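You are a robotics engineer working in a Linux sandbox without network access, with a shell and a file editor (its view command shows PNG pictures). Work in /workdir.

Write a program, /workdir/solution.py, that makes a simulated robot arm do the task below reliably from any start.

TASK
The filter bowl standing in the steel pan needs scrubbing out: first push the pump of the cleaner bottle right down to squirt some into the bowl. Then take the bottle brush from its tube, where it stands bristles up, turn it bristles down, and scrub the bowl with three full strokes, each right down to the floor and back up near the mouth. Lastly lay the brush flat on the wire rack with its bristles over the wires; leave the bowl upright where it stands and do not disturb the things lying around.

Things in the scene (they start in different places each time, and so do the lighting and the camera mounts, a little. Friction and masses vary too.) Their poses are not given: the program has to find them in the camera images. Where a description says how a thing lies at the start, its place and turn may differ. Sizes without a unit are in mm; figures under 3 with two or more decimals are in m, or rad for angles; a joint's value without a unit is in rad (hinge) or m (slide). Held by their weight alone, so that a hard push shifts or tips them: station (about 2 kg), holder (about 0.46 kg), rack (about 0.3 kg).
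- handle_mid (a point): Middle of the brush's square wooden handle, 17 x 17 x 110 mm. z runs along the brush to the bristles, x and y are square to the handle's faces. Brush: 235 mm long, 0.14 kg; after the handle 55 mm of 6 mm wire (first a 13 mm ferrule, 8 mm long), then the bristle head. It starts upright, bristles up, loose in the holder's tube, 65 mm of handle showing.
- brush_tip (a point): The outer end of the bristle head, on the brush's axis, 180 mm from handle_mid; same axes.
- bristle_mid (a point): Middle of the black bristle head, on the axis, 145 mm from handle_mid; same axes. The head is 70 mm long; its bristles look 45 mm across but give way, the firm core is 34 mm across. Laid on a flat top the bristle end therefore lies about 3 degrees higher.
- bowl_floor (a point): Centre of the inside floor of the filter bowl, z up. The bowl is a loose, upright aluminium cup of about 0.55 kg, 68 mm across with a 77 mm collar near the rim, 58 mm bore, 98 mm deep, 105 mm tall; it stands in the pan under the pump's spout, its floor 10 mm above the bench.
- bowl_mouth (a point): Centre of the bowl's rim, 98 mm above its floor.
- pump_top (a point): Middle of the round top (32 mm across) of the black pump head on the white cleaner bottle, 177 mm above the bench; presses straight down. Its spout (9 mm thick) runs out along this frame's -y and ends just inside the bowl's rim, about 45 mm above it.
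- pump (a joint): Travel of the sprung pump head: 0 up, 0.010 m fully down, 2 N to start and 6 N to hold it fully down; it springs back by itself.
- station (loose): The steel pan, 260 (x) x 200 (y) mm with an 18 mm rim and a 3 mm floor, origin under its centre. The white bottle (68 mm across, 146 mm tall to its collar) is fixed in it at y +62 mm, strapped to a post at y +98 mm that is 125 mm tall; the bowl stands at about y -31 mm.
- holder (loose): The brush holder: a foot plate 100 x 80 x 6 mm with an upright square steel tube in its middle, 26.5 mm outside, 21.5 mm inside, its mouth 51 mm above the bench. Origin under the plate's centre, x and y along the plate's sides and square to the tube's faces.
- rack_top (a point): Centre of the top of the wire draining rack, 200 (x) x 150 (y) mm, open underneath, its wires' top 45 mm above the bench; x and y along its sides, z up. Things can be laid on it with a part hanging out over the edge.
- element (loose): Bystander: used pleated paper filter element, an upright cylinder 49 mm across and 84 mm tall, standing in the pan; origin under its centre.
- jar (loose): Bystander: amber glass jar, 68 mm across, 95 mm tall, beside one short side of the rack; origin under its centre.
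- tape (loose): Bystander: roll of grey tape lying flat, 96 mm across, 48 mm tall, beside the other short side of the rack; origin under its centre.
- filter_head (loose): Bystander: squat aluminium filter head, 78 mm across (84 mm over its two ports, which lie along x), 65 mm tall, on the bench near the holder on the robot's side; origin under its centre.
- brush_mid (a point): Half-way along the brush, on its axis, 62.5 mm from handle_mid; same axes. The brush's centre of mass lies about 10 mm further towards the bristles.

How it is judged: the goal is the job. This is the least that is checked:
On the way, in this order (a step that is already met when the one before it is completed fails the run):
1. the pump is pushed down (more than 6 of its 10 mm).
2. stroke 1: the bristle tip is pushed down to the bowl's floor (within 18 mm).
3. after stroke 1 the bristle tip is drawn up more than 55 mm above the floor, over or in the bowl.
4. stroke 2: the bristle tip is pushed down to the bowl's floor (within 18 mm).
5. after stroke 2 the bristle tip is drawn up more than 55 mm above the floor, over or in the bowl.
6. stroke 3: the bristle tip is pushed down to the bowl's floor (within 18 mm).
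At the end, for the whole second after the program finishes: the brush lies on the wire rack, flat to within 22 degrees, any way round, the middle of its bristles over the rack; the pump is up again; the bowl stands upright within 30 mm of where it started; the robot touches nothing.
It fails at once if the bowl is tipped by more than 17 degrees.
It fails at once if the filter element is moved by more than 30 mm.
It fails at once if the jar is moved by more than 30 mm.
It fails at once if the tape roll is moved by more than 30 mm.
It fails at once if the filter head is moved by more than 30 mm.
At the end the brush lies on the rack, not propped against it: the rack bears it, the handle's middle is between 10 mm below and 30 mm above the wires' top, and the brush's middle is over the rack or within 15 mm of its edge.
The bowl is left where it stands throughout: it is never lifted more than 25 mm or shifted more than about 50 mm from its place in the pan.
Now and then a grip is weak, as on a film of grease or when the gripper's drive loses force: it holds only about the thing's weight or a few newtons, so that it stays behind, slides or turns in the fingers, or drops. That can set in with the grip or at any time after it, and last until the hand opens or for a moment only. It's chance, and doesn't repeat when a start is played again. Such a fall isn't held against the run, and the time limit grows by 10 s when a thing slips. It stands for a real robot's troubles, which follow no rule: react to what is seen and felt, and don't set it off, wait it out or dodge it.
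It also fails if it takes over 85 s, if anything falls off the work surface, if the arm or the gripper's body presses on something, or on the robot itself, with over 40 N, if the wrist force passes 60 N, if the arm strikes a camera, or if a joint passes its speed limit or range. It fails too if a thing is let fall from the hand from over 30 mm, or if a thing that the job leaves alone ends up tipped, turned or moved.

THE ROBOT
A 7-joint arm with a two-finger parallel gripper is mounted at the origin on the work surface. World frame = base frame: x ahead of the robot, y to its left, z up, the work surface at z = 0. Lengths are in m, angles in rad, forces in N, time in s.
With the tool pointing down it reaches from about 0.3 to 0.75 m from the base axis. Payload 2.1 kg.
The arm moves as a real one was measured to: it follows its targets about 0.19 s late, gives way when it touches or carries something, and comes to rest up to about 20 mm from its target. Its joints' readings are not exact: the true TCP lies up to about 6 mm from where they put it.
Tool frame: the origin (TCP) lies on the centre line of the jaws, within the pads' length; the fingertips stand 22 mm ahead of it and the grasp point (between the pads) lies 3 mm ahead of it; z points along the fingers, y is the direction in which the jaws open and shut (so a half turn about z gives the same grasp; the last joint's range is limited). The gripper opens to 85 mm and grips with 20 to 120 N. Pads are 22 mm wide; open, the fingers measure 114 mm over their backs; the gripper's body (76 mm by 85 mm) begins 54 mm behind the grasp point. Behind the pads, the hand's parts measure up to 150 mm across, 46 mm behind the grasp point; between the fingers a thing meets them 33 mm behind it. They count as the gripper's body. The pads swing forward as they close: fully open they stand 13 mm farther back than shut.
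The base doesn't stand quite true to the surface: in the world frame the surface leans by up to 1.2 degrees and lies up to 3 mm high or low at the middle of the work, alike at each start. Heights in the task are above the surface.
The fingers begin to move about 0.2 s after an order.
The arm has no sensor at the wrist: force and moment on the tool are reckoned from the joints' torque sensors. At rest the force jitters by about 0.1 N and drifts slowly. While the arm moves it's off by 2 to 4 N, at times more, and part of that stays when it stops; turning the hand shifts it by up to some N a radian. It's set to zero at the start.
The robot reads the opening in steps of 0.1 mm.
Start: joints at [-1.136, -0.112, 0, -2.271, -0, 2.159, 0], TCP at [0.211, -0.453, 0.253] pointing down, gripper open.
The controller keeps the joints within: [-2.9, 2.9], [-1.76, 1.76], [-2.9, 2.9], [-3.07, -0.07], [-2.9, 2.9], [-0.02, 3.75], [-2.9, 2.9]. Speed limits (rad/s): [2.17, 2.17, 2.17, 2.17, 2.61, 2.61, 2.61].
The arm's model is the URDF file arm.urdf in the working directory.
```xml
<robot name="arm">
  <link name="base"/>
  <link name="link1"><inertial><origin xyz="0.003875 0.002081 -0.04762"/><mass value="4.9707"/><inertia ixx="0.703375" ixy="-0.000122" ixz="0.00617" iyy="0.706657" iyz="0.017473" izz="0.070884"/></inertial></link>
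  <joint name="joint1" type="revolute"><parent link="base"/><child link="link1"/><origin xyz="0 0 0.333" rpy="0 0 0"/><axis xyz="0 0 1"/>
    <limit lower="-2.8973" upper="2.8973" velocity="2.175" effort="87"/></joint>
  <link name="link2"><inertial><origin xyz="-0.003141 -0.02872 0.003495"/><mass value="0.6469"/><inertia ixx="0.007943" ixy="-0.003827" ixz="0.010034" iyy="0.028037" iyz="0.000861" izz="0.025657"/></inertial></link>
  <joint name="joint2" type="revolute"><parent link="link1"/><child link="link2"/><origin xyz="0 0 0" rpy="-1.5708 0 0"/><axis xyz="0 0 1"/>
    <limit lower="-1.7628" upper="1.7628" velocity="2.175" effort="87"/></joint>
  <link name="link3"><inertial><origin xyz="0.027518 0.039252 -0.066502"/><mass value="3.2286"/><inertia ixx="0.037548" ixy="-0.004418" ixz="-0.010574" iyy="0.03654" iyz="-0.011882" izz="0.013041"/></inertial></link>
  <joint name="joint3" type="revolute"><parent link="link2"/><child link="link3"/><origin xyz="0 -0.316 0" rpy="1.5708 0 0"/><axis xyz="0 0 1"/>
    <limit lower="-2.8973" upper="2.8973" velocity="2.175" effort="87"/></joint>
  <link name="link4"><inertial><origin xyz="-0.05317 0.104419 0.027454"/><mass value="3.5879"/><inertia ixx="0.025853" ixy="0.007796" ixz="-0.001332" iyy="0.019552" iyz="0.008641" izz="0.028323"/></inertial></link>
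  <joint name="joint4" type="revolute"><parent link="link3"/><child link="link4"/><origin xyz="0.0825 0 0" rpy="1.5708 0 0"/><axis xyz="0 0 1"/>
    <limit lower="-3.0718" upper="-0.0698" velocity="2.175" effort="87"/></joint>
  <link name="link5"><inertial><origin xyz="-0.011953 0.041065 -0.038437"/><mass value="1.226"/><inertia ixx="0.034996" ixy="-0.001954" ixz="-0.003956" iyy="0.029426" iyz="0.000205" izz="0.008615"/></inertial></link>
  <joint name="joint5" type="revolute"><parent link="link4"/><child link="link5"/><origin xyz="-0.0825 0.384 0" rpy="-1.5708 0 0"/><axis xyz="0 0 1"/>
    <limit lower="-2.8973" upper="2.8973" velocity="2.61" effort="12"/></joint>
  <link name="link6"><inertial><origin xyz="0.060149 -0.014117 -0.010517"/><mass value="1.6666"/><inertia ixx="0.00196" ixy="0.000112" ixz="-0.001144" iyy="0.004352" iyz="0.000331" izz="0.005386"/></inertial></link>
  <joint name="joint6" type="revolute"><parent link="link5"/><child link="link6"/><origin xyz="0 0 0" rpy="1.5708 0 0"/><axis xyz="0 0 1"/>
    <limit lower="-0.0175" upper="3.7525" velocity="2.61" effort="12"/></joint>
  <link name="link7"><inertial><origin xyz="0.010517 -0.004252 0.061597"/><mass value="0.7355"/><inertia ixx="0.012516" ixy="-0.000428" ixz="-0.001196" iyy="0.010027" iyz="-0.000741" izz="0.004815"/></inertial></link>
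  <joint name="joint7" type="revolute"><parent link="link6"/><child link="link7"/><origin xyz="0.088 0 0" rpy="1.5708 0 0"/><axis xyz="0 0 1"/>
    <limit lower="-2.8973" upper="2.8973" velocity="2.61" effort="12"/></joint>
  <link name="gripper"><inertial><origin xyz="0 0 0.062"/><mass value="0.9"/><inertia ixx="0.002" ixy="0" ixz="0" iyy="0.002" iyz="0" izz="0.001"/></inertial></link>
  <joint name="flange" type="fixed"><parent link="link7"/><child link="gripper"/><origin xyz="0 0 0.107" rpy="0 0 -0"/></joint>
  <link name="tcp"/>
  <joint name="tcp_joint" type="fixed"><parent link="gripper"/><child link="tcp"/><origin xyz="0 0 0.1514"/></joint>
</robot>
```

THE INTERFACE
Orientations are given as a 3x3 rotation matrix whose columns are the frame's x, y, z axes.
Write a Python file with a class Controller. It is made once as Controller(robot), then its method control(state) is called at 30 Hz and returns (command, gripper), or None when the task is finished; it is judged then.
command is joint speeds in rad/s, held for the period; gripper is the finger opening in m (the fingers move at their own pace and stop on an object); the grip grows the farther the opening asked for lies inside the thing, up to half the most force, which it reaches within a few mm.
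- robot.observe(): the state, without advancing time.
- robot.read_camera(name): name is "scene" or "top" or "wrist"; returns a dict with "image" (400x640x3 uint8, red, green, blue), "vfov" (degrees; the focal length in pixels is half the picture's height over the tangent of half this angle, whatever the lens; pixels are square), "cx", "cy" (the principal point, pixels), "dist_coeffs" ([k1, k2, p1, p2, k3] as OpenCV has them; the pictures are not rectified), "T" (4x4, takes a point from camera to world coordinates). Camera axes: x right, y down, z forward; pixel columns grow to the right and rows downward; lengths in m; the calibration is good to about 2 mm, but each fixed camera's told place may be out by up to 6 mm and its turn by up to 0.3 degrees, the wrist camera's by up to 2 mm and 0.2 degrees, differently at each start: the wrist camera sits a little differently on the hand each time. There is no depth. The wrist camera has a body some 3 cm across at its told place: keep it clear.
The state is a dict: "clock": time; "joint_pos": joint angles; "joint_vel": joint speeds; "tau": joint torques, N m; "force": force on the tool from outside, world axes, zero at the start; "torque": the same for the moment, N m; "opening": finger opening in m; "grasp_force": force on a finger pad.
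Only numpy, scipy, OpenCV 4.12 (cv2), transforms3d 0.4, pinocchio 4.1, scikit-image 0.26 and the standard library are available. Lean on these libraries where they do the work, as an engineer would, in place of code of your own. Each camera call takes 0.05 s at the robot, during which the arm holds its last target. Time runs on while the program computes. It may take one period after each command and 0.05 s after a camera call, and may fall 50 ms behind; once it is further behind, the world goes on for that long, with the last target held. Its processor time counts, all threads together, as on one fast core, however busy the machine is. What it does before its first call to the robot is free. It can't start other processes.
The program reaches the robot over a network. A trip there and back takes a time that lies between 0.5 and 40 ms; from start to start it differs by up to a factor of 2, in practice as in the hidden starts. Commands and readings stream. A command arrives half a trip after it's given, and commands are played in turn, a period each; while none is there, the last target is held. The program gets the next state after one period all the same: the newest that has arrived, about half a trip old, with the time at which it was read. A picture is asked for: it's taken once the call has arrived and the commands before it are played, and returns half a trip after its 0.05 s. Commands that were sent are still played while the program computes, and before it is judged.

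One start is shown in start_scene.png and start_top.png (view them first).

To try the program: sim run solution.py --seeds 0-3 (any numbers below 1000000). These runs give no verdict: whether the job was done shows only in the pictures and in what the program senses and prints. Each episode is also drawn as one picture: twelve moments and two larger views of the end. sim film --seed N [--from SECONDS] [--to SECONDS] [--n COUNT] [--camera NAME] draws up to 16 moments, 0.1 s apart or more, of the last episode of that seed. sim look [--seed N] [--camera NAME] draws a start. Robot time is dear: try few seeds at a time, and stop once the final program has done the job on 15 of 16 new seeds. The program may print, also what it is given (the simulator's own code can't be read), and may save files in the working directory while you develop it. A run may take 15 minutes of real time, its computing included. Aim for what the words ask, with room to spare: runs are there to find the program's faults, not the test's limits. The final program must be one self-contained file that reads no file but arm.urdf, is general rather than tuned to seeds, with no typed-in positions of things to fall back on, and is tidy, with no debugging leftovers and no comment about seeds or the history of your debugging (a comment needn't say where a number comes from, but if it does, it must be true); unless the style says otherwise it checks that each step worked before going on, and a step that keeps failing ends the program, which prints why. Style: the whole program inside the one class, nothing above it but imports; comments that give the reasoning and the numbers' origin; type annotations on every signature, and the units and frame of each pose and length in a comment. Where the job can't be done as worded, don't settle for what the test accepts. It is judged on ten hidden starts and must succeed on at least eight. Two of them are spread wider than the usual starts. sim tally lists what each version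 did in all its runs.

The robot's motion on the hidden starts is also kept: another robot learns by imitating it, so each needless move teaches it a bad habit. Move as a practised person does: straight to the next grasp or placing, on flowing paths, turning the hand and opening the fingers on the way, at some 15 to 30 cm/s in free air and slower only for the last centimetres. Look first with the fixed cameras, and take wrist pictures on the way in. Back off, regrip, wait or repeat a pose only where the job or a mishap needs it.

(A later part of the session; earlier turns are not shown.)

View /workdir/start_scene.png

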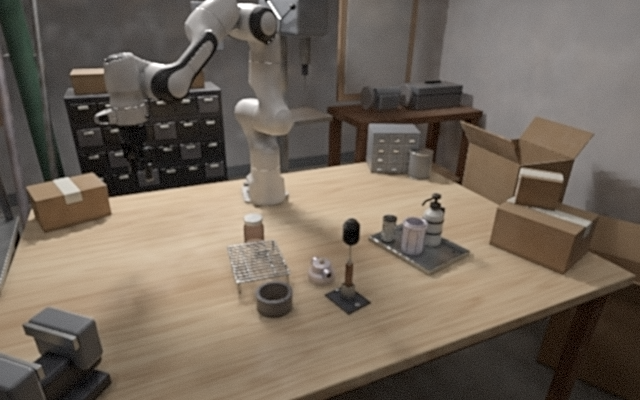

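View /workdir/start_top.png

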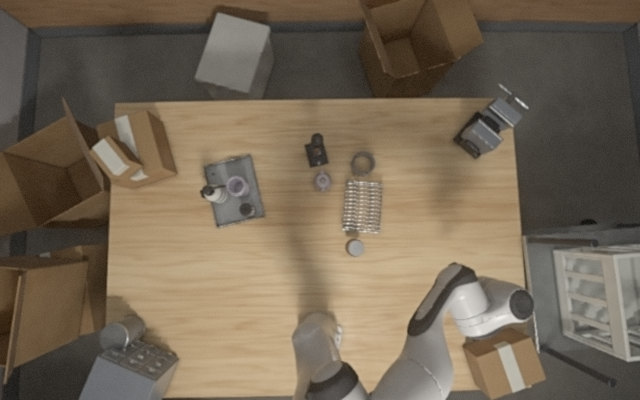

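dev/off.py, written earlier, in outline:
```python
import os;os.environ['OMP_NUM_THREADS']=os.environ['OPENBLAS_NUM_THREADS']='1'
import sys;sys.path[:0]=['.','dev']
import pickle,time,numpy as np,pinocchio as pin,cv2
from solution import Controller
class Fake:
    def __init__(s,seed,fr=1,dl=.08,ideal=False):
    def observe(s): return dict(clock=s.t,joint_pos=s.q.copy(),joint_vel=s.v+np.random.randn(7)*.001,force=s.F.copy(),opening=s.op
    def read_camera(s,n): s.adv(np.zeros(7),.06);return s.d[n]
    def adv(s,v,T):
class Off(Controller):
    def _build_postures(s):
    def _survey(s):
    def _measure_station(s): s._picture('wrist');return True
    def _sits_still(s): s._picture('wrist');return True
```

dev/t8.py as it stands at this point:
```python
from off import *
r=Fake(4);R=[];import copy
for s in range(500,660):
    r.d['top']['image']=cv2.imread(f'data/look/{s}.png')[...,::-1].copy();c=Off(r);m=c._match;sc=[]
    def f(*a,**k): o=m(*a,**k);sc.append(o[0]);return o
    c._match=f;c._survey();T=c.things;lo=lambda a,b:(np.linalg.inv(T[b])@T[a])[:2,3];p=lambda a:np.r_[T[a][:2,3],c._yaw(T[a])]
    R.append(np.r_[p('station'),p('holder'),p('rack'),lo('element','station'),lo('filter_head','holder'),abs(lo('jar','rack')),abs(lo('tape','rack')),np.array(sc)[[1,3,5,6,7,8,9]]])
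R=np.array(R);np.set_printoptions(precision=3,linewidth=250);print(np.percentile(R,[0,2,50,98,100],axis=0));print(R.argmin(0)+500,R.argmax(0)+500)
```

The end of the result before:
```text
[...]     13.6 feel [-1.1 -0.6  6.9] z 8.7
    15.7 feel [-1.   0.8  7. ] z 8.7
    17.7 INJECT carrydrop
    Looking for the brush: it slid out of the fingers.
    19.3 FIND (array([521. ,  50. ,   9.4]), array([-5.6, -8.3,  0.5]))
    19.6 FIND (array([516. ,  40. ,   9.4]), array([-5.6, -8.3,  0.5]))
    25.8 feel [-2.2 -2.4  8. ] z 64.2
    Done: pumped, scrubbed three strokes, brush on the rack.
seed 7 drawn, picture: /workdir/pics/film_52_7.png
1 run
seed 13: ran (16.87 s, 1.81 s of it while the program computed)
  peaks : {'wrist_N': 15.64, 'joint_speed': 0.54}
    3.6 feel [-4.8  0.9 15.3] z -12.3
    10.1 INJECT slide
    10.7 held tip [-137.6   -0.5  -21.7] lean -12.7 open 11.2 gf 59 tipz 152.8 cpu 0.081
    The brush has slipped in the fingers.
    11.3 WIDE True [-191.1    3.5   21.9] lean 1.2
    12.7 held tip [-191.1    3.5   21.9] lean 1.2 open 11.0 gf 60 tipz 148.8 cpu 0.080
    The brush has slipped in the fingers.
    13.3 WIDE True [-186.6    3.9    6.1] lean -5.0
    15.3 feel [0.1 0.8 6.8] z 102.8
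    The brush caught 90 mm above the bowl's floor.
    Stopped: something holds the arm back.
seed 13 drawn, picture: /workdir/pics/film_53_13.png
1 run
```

```bash
cd /workdir; python dev/show.py 13 6,7,8,9,10,11,12,13,14; cp data/run13.pkl data/run13s.pkl; cat > dev/t9.py <<'E'
from off import *
r=Fake(4);I=[]
for s in range(500,660):
    r.d['top']['image']=cv2.imread(f'data/look/{s}.png')[...,::-1].copy();c=Off(r);m=c._match;sc=[]
    def f(*a,**k): o=m(*a,**k);sc.append(o[0]);return o
    c._match=f;c._survey();T=c.things;lo=lambda a,b:(np.linalg.inv(T[b])@T[a])[:2,3]
    if abs(c._yaw(T['station']))>1 or abs(c._yaw(T['rack']))>.7 or min(sc[-4:])<.13 or sc[-3]<.4 or abs(lo('filter_head','holder')-(-.135,0)).max()>.03 or abs(lo('element','station')-(-.088,-.04)).max()>.03:
        im=cv2.resize(r.d['top']['image'],None,fx=2,fy=2);print(s,np.array(sc))
        for (k,h,z),col in zip((('station',(.13,.1),.018),('holder',(.05,.04),.006),('rack',(.1,.075),.045),('tape',.048,.048),('jar',.034,.095),('filter_head',.039,.05),('element',.0245,.087)),[(255,0,0)]*3+[(0,0,255),(0,255,0),(255,255,0),(255,0,255)]):
            a=np.linspace(0,6.28,20);P=np.array([[1,1],[1,-1],[-1,-1],[-1,1]])*h if np.ndim(h) else h*np.c_[np.cos(a),np.sin(a)]
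            cv2.polylines(im,[(c._project(c.first_views[0],c._apply(T[k],np.c_[P,np.full(len(P),z)]))*2+.5).round().astype('i4')],True,col)
        im=im[180:620,300:1000].copy();cv2.putText(im,str(s),(5,20),0,.7,(255,0,0),2);I.append(im)
if I: I+=[I[0]*0]*(-len(I)%3);cv2.imwrite('pics/o.png',np.vstack([np.hstack(I[i:i+3]) for i in range(0,len(I),3)])[...,::-1])
E
python dev/t9.py
```

View /workdir/pics/o.png

View /workdir/pics/n.png

```text
504 [0.6  0.62 0.55 0.57 0.18 0.18 0.02 0.03 0.54 0.41]
505 [0.6  0.64 0.47 0.49 0.13 0.13 0.06 0.11 0.52 0.39]
509 [0.6  0.61 0.49 0.53 0.11 0.12 0.05 0.02 0.44 0.44]
510 [0.49 0.5  0.48 0.51 0.11 0.11 0.06 0.04 0.46 0.27]
517 [0.53 0.57 0.53 0.55 0.13 0.13 0.07 0.01 0.47 0.47]
526 [0.44 0.45 0.44 0.46 0.1  0.1  0.04 0.03 0.51 0.31]
536 [0.56 0.61 0.51 0.54 0.17 0.17 0.03 0.05 0.36 0.44]
538 [0.51 0.53 0.48 0.5  0.16 0.16 0.18 0.64 0.38 0.32]
551 [0.64 0.66 0.47 0.49 0.12 0.13 0.06 0.   0.5  0.45]
587 [0.6  0.6  0.61 0.66 0.1  0.11 0.22 0.53 0.5  0.4 ]
631 [0.66 0.67 0.63 0.68 0.12 0.12 0.02 0.03 0.59 0.48]
632 [0.6  0.6  0.36 0.37 0.11 0.11 0.06 0.02 0.48 0.28]
640 [0.63 0.67 0.54 0.58 0.14 0.14 0.04 0.08 0.38 0.33]
654 [0.61 0.63 0.48 0.52 0.14 0.13 0.12 0.03 0.14 0.49]
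```

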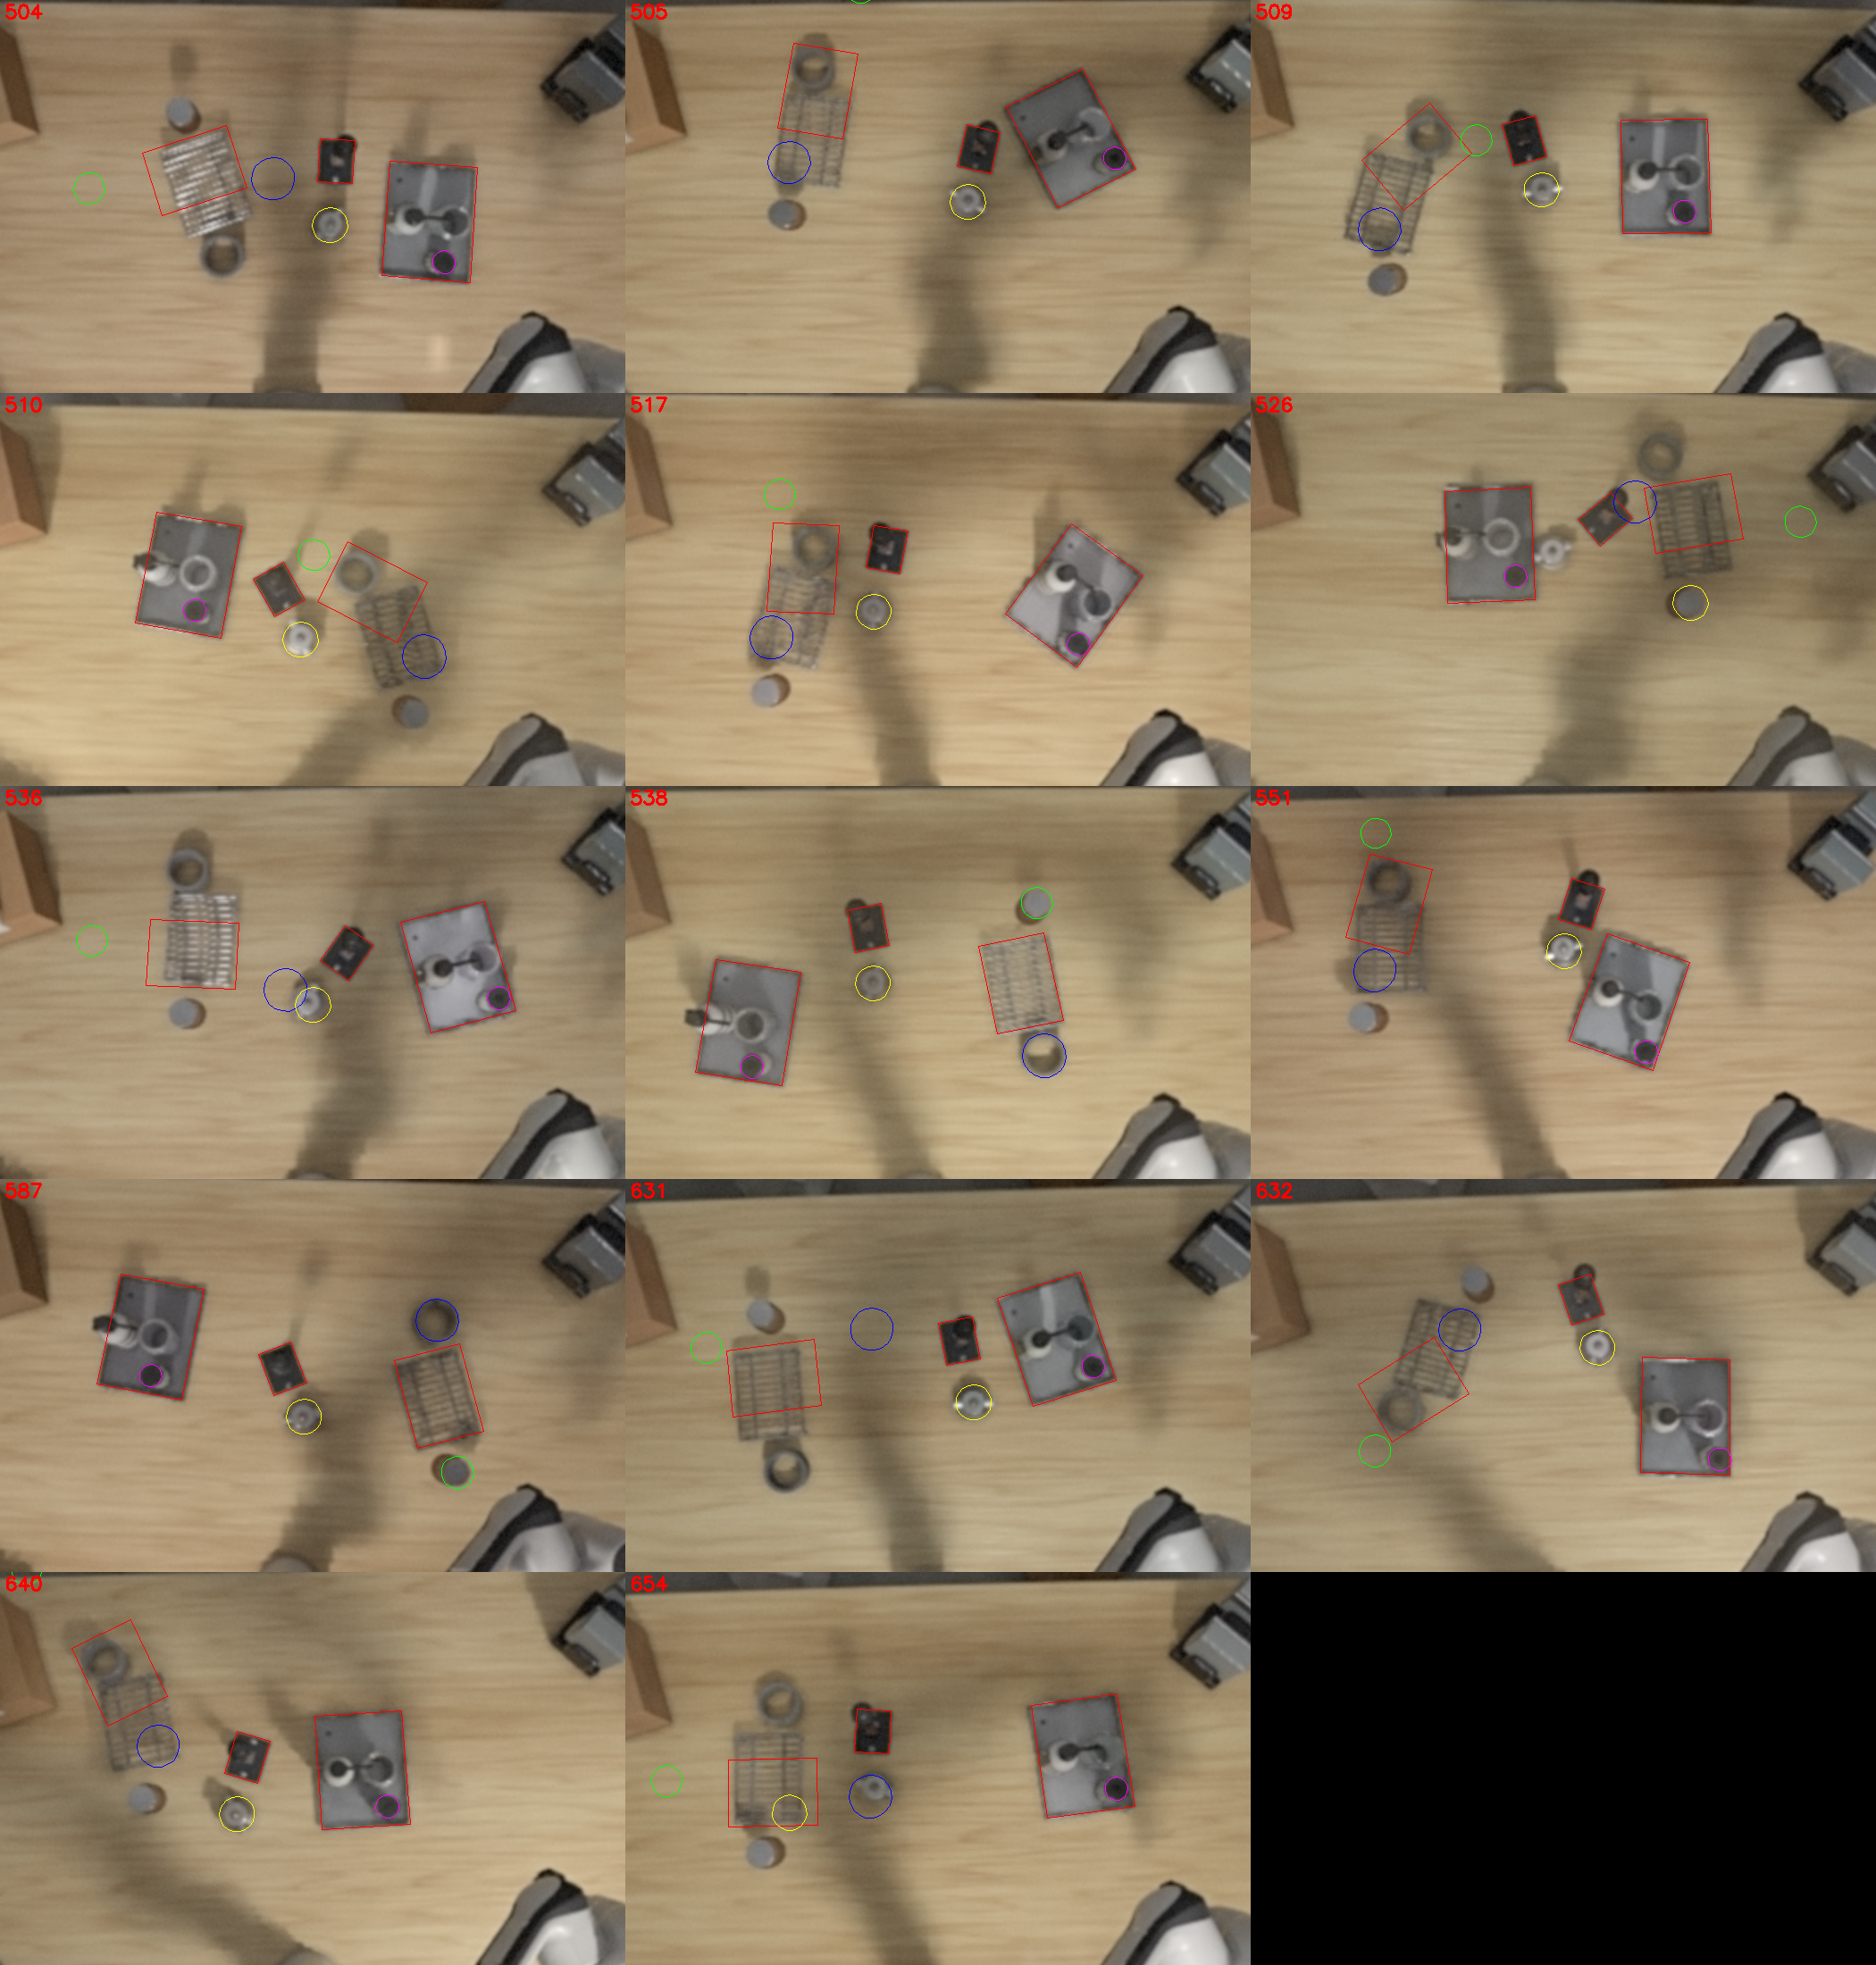

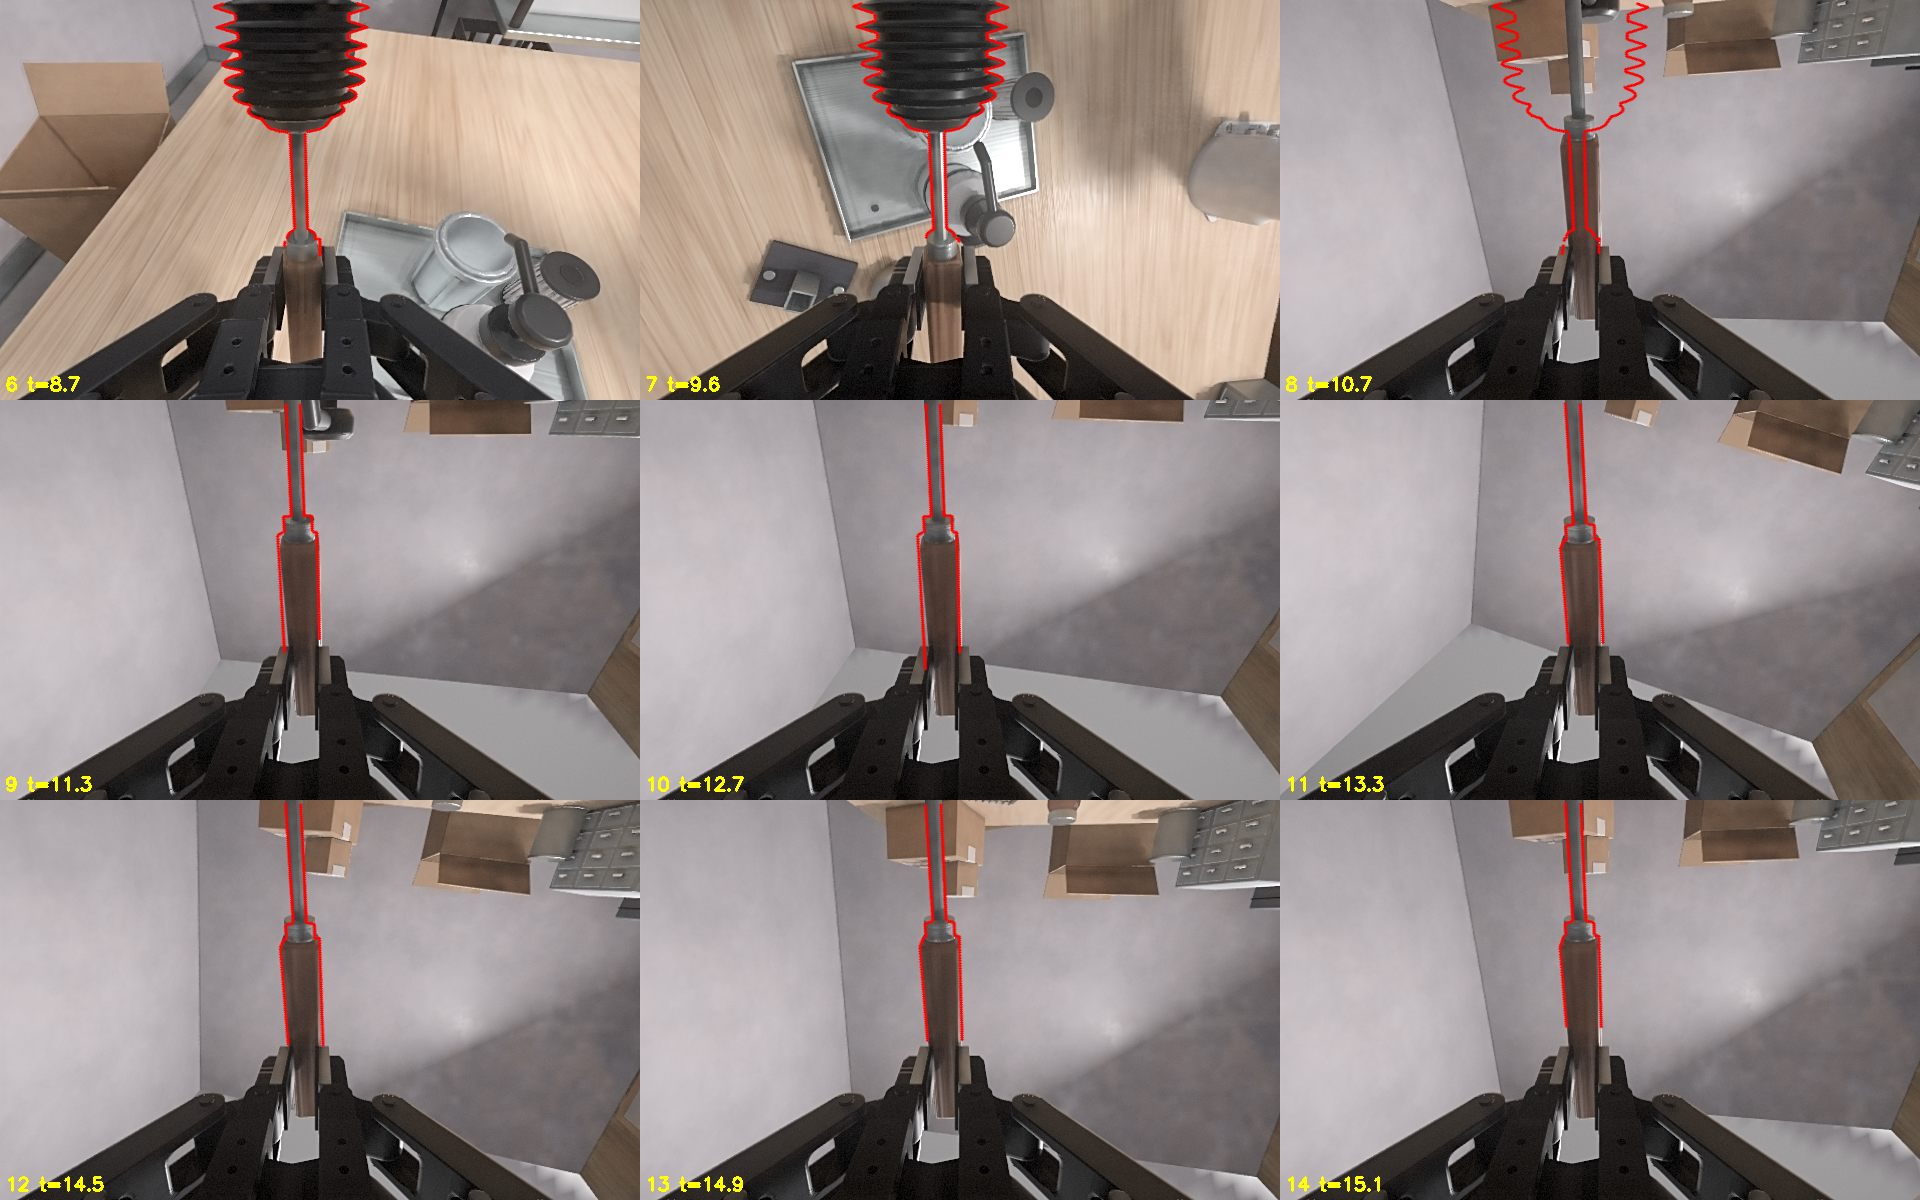

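```bash
cd /workdir; cp $(sim film --seed 13 --from 14.6 --to 16 --n 8 --camera scene | awk '{print $2}') pics/o.png; python - <<'E'
import pickle,numpy as np
np.set_printoptions(precision=2,suppress=True,linewidth=200)
L,V,F=pickle.load(open('data/run13s.pkl','rb'))
for l in L[-22:]: print(round(l[0]['clock'],2),l[3][:3,3]*1e3,(l[3]-l[4])[:3,3]*1e3,l[0]['force'],l[1])
E
sed -n '/def _survey/,/def _build_shapes/p' solution.py
```

View /workdir/pics/o.png

```text
14.68 [ 511.28 -235.63  362.12] [-0.25  0.08  0.17] [ 8.56 -5.69 -9.08] [-0.84  0.59 -0.04 -1.49  1.15  0.98 -2.32]
14.71 [ 510.56 -235.84  361.63] [ 0.02 -0.03  0.21] [ 7.9  -6.51 -8.77] [-0.84  0.59 -0.05 -1.5   1.14  0.98 -2.31]
14.74 [ 509.99 -235.79  360.91] [ 0.37 -0.25  0.19] [ 8.31 -7.29 -7.74] [-0.83  0.59 -0.05 -1.5   1.14  0.98 -2.31]
14.78 [ 509.27 -235.23  359.8 ] [ 0.53 -0.31 -0.01] [ 8.15 -6.98 -7.79] [-0.83  0.59 -0.06 -1.5   1.14  0.97 -2.3 ]
14.87 [ 506.95 -232.    355.37] [ 0.42 -0.33 -0.49] [ 6.75 -6.22 -7.13] [-0.83  0.6  -0.06 -1.51  1.15  0.96 -2.29]
14.9 [ 506.03 -230.35  353.32] [ 0.2  -0.2  -0.44] [ 6.1  -5.1  -7.62] [-0.83  0.61 -0.06 -1.52  1.16  0.95 -2.29]
14.93 [ 505.15 -228.74  350.9 ] [-0.04 -0.16 -0.38] [ 6.   -4.93 -8.07] [-0.83  0.61 -0.06 -1.52  1.16  0.95 -2.29]
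14.97 [ 504.51 -227.36  347.89] [-0.12 -0.31 -0.49] [ 6.27 -5.75 -8.33] [-0.83  0.62 -0.06 -1.53  1.17  0.94 -2.29]
15.0 [ 503.99 -226.17  344.68] [-0.17 -0.48 -0.41] [ 5.81 -5.19 -8.18] [-0.83  0.63 -0.06 -1.53  1.17  0.94 -2.29]
15.1 [ 503.38 -223.64  332.77] [ 0.14 -0.55  0.19] [ 6.63 -4.88 -6.21] [-0.83  0.66 -0.05 -1.54  1.18  0.92 -2.3 ]
15.13 [ 503.32 -223.16  327.37] [ 0.24 -0.45 -0.05] [ 6.51 -3.89 -8.36] [-0.83  0.67 -0.05 -1.54  1.18  0.92 -2.3 ]
15.17 [ 503.38 -222.79  321.51] [ 0.41 -0.25 -0.17] [ 6.21 -4.46 -8.17] [-0.83  0.69 -0.05 -1.53  1.18  0.92 -2.31]
15.2 [ 503.51 -222.52  315.7 ] [ 0.61 -0.01  0.33] [ 6.04 -3.41 -8.83] [-0.83  0.7  -0.05 -1.53  1.18  0.92 -2.32]
15.23 [ 503.67 -222.48  309.46] [0.82 0.15 0.99] [ 7.41 -3.04 -7.2 ] [-0.83  0.71 -0.05 -1.53  1.18  0.92 -2.33]
15.27 [ 503.73 -222.58  302.69] [0.92 0.29 1.64] [ 7.56 -3.37 -7.55] [-0.83  0.73 -0.05 -1.52  1.18  0.92 -2.34]
15.3 [ 503.69 -222.8   295.45] [0.94 0.41 2.17] [ 7.61 -4.16 -8.07] [-0.83  0.75 -0.05 -1.52  1.17  0.92 -2.35]
15.39 [ 503.42 -223.69  275.53] [ 0.75 -0.11 -9.82] [ 7.62 -4.91 -8.43] [-0.83  0.77 -0.05 -1.51  1.17  0.92 -2.36]
15.43 [ 503.18 -224.1   268.26] [  0.5   -0.52 -17.1 ] [ 7.46 -4.61 -8.79] [-0.83  0.77 -0.05 -1.51  1.17  0.92 -2.36]
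15.46 [ 502.93 -224.57  261.54] [  0.25  -0.99 -23.9 ] [ 7.07 -4.89 -9.71] [-0.83  0.77 -0.05 -1.51  1.17  0.92 -2.36]
15.49 [ 502.84 -224.97  255.85] [  0.17  -1.39 -29.76] [  6.65  -5.08 -10.88] [-0.83  0.76 -0.05 -1.51  1.17  0.92 -2.36]
15.53 [ 502.81 -225.04  252.06] [  0.14  -1.46 -33.93] [  6.47  -4.91 -13.57] [-0.83  0.76 -0.05 -1.51  1.17  0.92 -2.36]
15.56 [ 502.88 -224.73  251.15] [  0.2   -1.14 -35.55] [  5.07  -4.7  -16.17] [-0.83  0.76 -0.05 -1.51  1.17  0.92 -2.36]
    def _survey(self) -> None:
        """Find everything in the top picture, each thing where the others leave room."""
        self.first_views = [self._picture("top"), self._picture("scene")]
        self.mount = np.linalg.inv(self._tcp()) @ self._picture("wrist")["T"]
        view = self.first_views[0]
        dark, grey, _ = self._against_wood(view)
        dark = np.clip(dark, 0, 0.9)

        def offset(name: str, grid: np.ndarray) -> np.ndarray:
            """Unsigned x and y (m) of grid points in a thing's frame."""
            return np.abs((grid - self.things[name][:3, 3]) @ self.things[name][:3, :2])

        def apart(name: str, grid: np.ndarray) -> np.ndarray:
            """Distance (m) of grid points from a thing's centre."""
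            return np.linalg.norm(offset(name, grid), axis=-1)

        def off_pan(grid: np.ndarray) -> np.ndarray:
            """Distance (m) of grid points outside the pan's edge."""
            return (offset("station", grid) - (0.13, 0.1)).max(-1)

        def find_box(name: str, feature: np.ndarray, height: float, half: ArrayLike,
                     allowed: ArrayLike) -> None:
            """Search all the bench within reach coarsely, then finely round the best."""
            _, pose = self._match(view, feature, height, half, bench, in_reach & allowed,
                                  np.radians(np.arange(-90, 90, 10)))
            near = self._grid(pose[:2, 3], (0.01, 0.01), 0.0025, 0.0)
            score, self.things[name] = self._match(view, feature, height, half, near, True,
                                                   self._yaw(pose) + np.radians(range(-8, 9)))
            if score < 0.06:  # half of what the faintest thing, the rack, usually scores
                raise self.GiveUp(f"the top camera does not show the {name}")

        def find_disc(name: str, feature: np.ndarray, height: float, radius: float,
                      allowed: np.ndarray, bore: float = -1.0) -> None:
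            """Search `area` for a round bystander; it is only needed to keep clear of it."""
            _, self.things[name] = self._match(view, feature, height, radius, area, allowed,
                                               bore=bore)

        bench = self._grid((0.5, 0), (0.33, 0.6), 0.007, 0.0)
        in_reach = np.abs(np.linalg.norm(bench, axis=-1) - 0.57) < 0.29
        find_box("station", grey, 0.014, (0.13, 0.1), True)
        find_box("holder", dark, 0.006, (0.05, 0.04), off_pan(bench) > 0.03)
        # The wires cover only about a third of the rack's top.
        find_box("rack", np.minimum(grey, 0.35), self.RACK_Z, (0.1, 0.075),
                 (off_pan(bench) > 0.07) & (apart("holder", bench) > 0.11))

        area = self._grid(self.things["rack"][:2, 3], (0.22, 0.22), 0.003, 0.0)
        ends = ((offset("rack", area)[..., 0] > 0.125) & (offset("rack", area)[..., 1] < 0.08)
                & (apart("holder", area) > 0.07))
        find_disc("tape", grey, 0.046, 0.048, ends, bore=0.034)
        find_disc("jar", grey, 0.095, 0.03, ends & (apart("tape", area) > 0.2))
        area = self._grid(self.things["holder"][:2, 3], (0.2, 0.2), 0.003, 0.0)
        free = np.minimum.reduce([apart(name, area) for name in ("holder", "jar", "tape")]) > 0.07
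        free &= (off_pan(area) > 0.03) & (area[..., 0] < self.things["holder"][0, 3])
        find_disc("filter_head", grey, 0.045, 0.034, free)
        area = self._grid(self.things["station"][:2, 3], (0.15, 0.15), 0.003, 0.0)
        free = (off_pan(area) < -0.02) & (offset("station", area)[..., 0] > 0.055)
        find_disc("element", dark, 0.087, 0.024, free)

        # The pan's outline looks the same after half a turn; the black pump tells which.
        both = self.things["station"] @ self._pose((0, 0, 0), np.array([0, np.pi]))
        top = self._grid((0, self.PUMP_Y), (0.008, 0.008), 0.004, self.PUMP_Z).reshape(-1, 3)
        blackness = self._sample(dark, self._project(view, self._apply(both, top))).mean(1)
        self.things["station"] = both[blackness.argmax()]
        self.things["bowl"] = self.things["station"] @ self._pose((0, self.BOWL_Y, 0))
        # The bristles overlap the plate and skew its match, so both are fitted together.
        self.things["holder"], _ = self._fit(view, "holder", self.things["holder"],
                                             (0.003, 0.003, 0, 0, 0, 0.1), 2)
        self.brush = self.things["holder"] @ self._pose(self.STANDING_Z * self.UP)

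    def _build_shapes(self) -> None:
```

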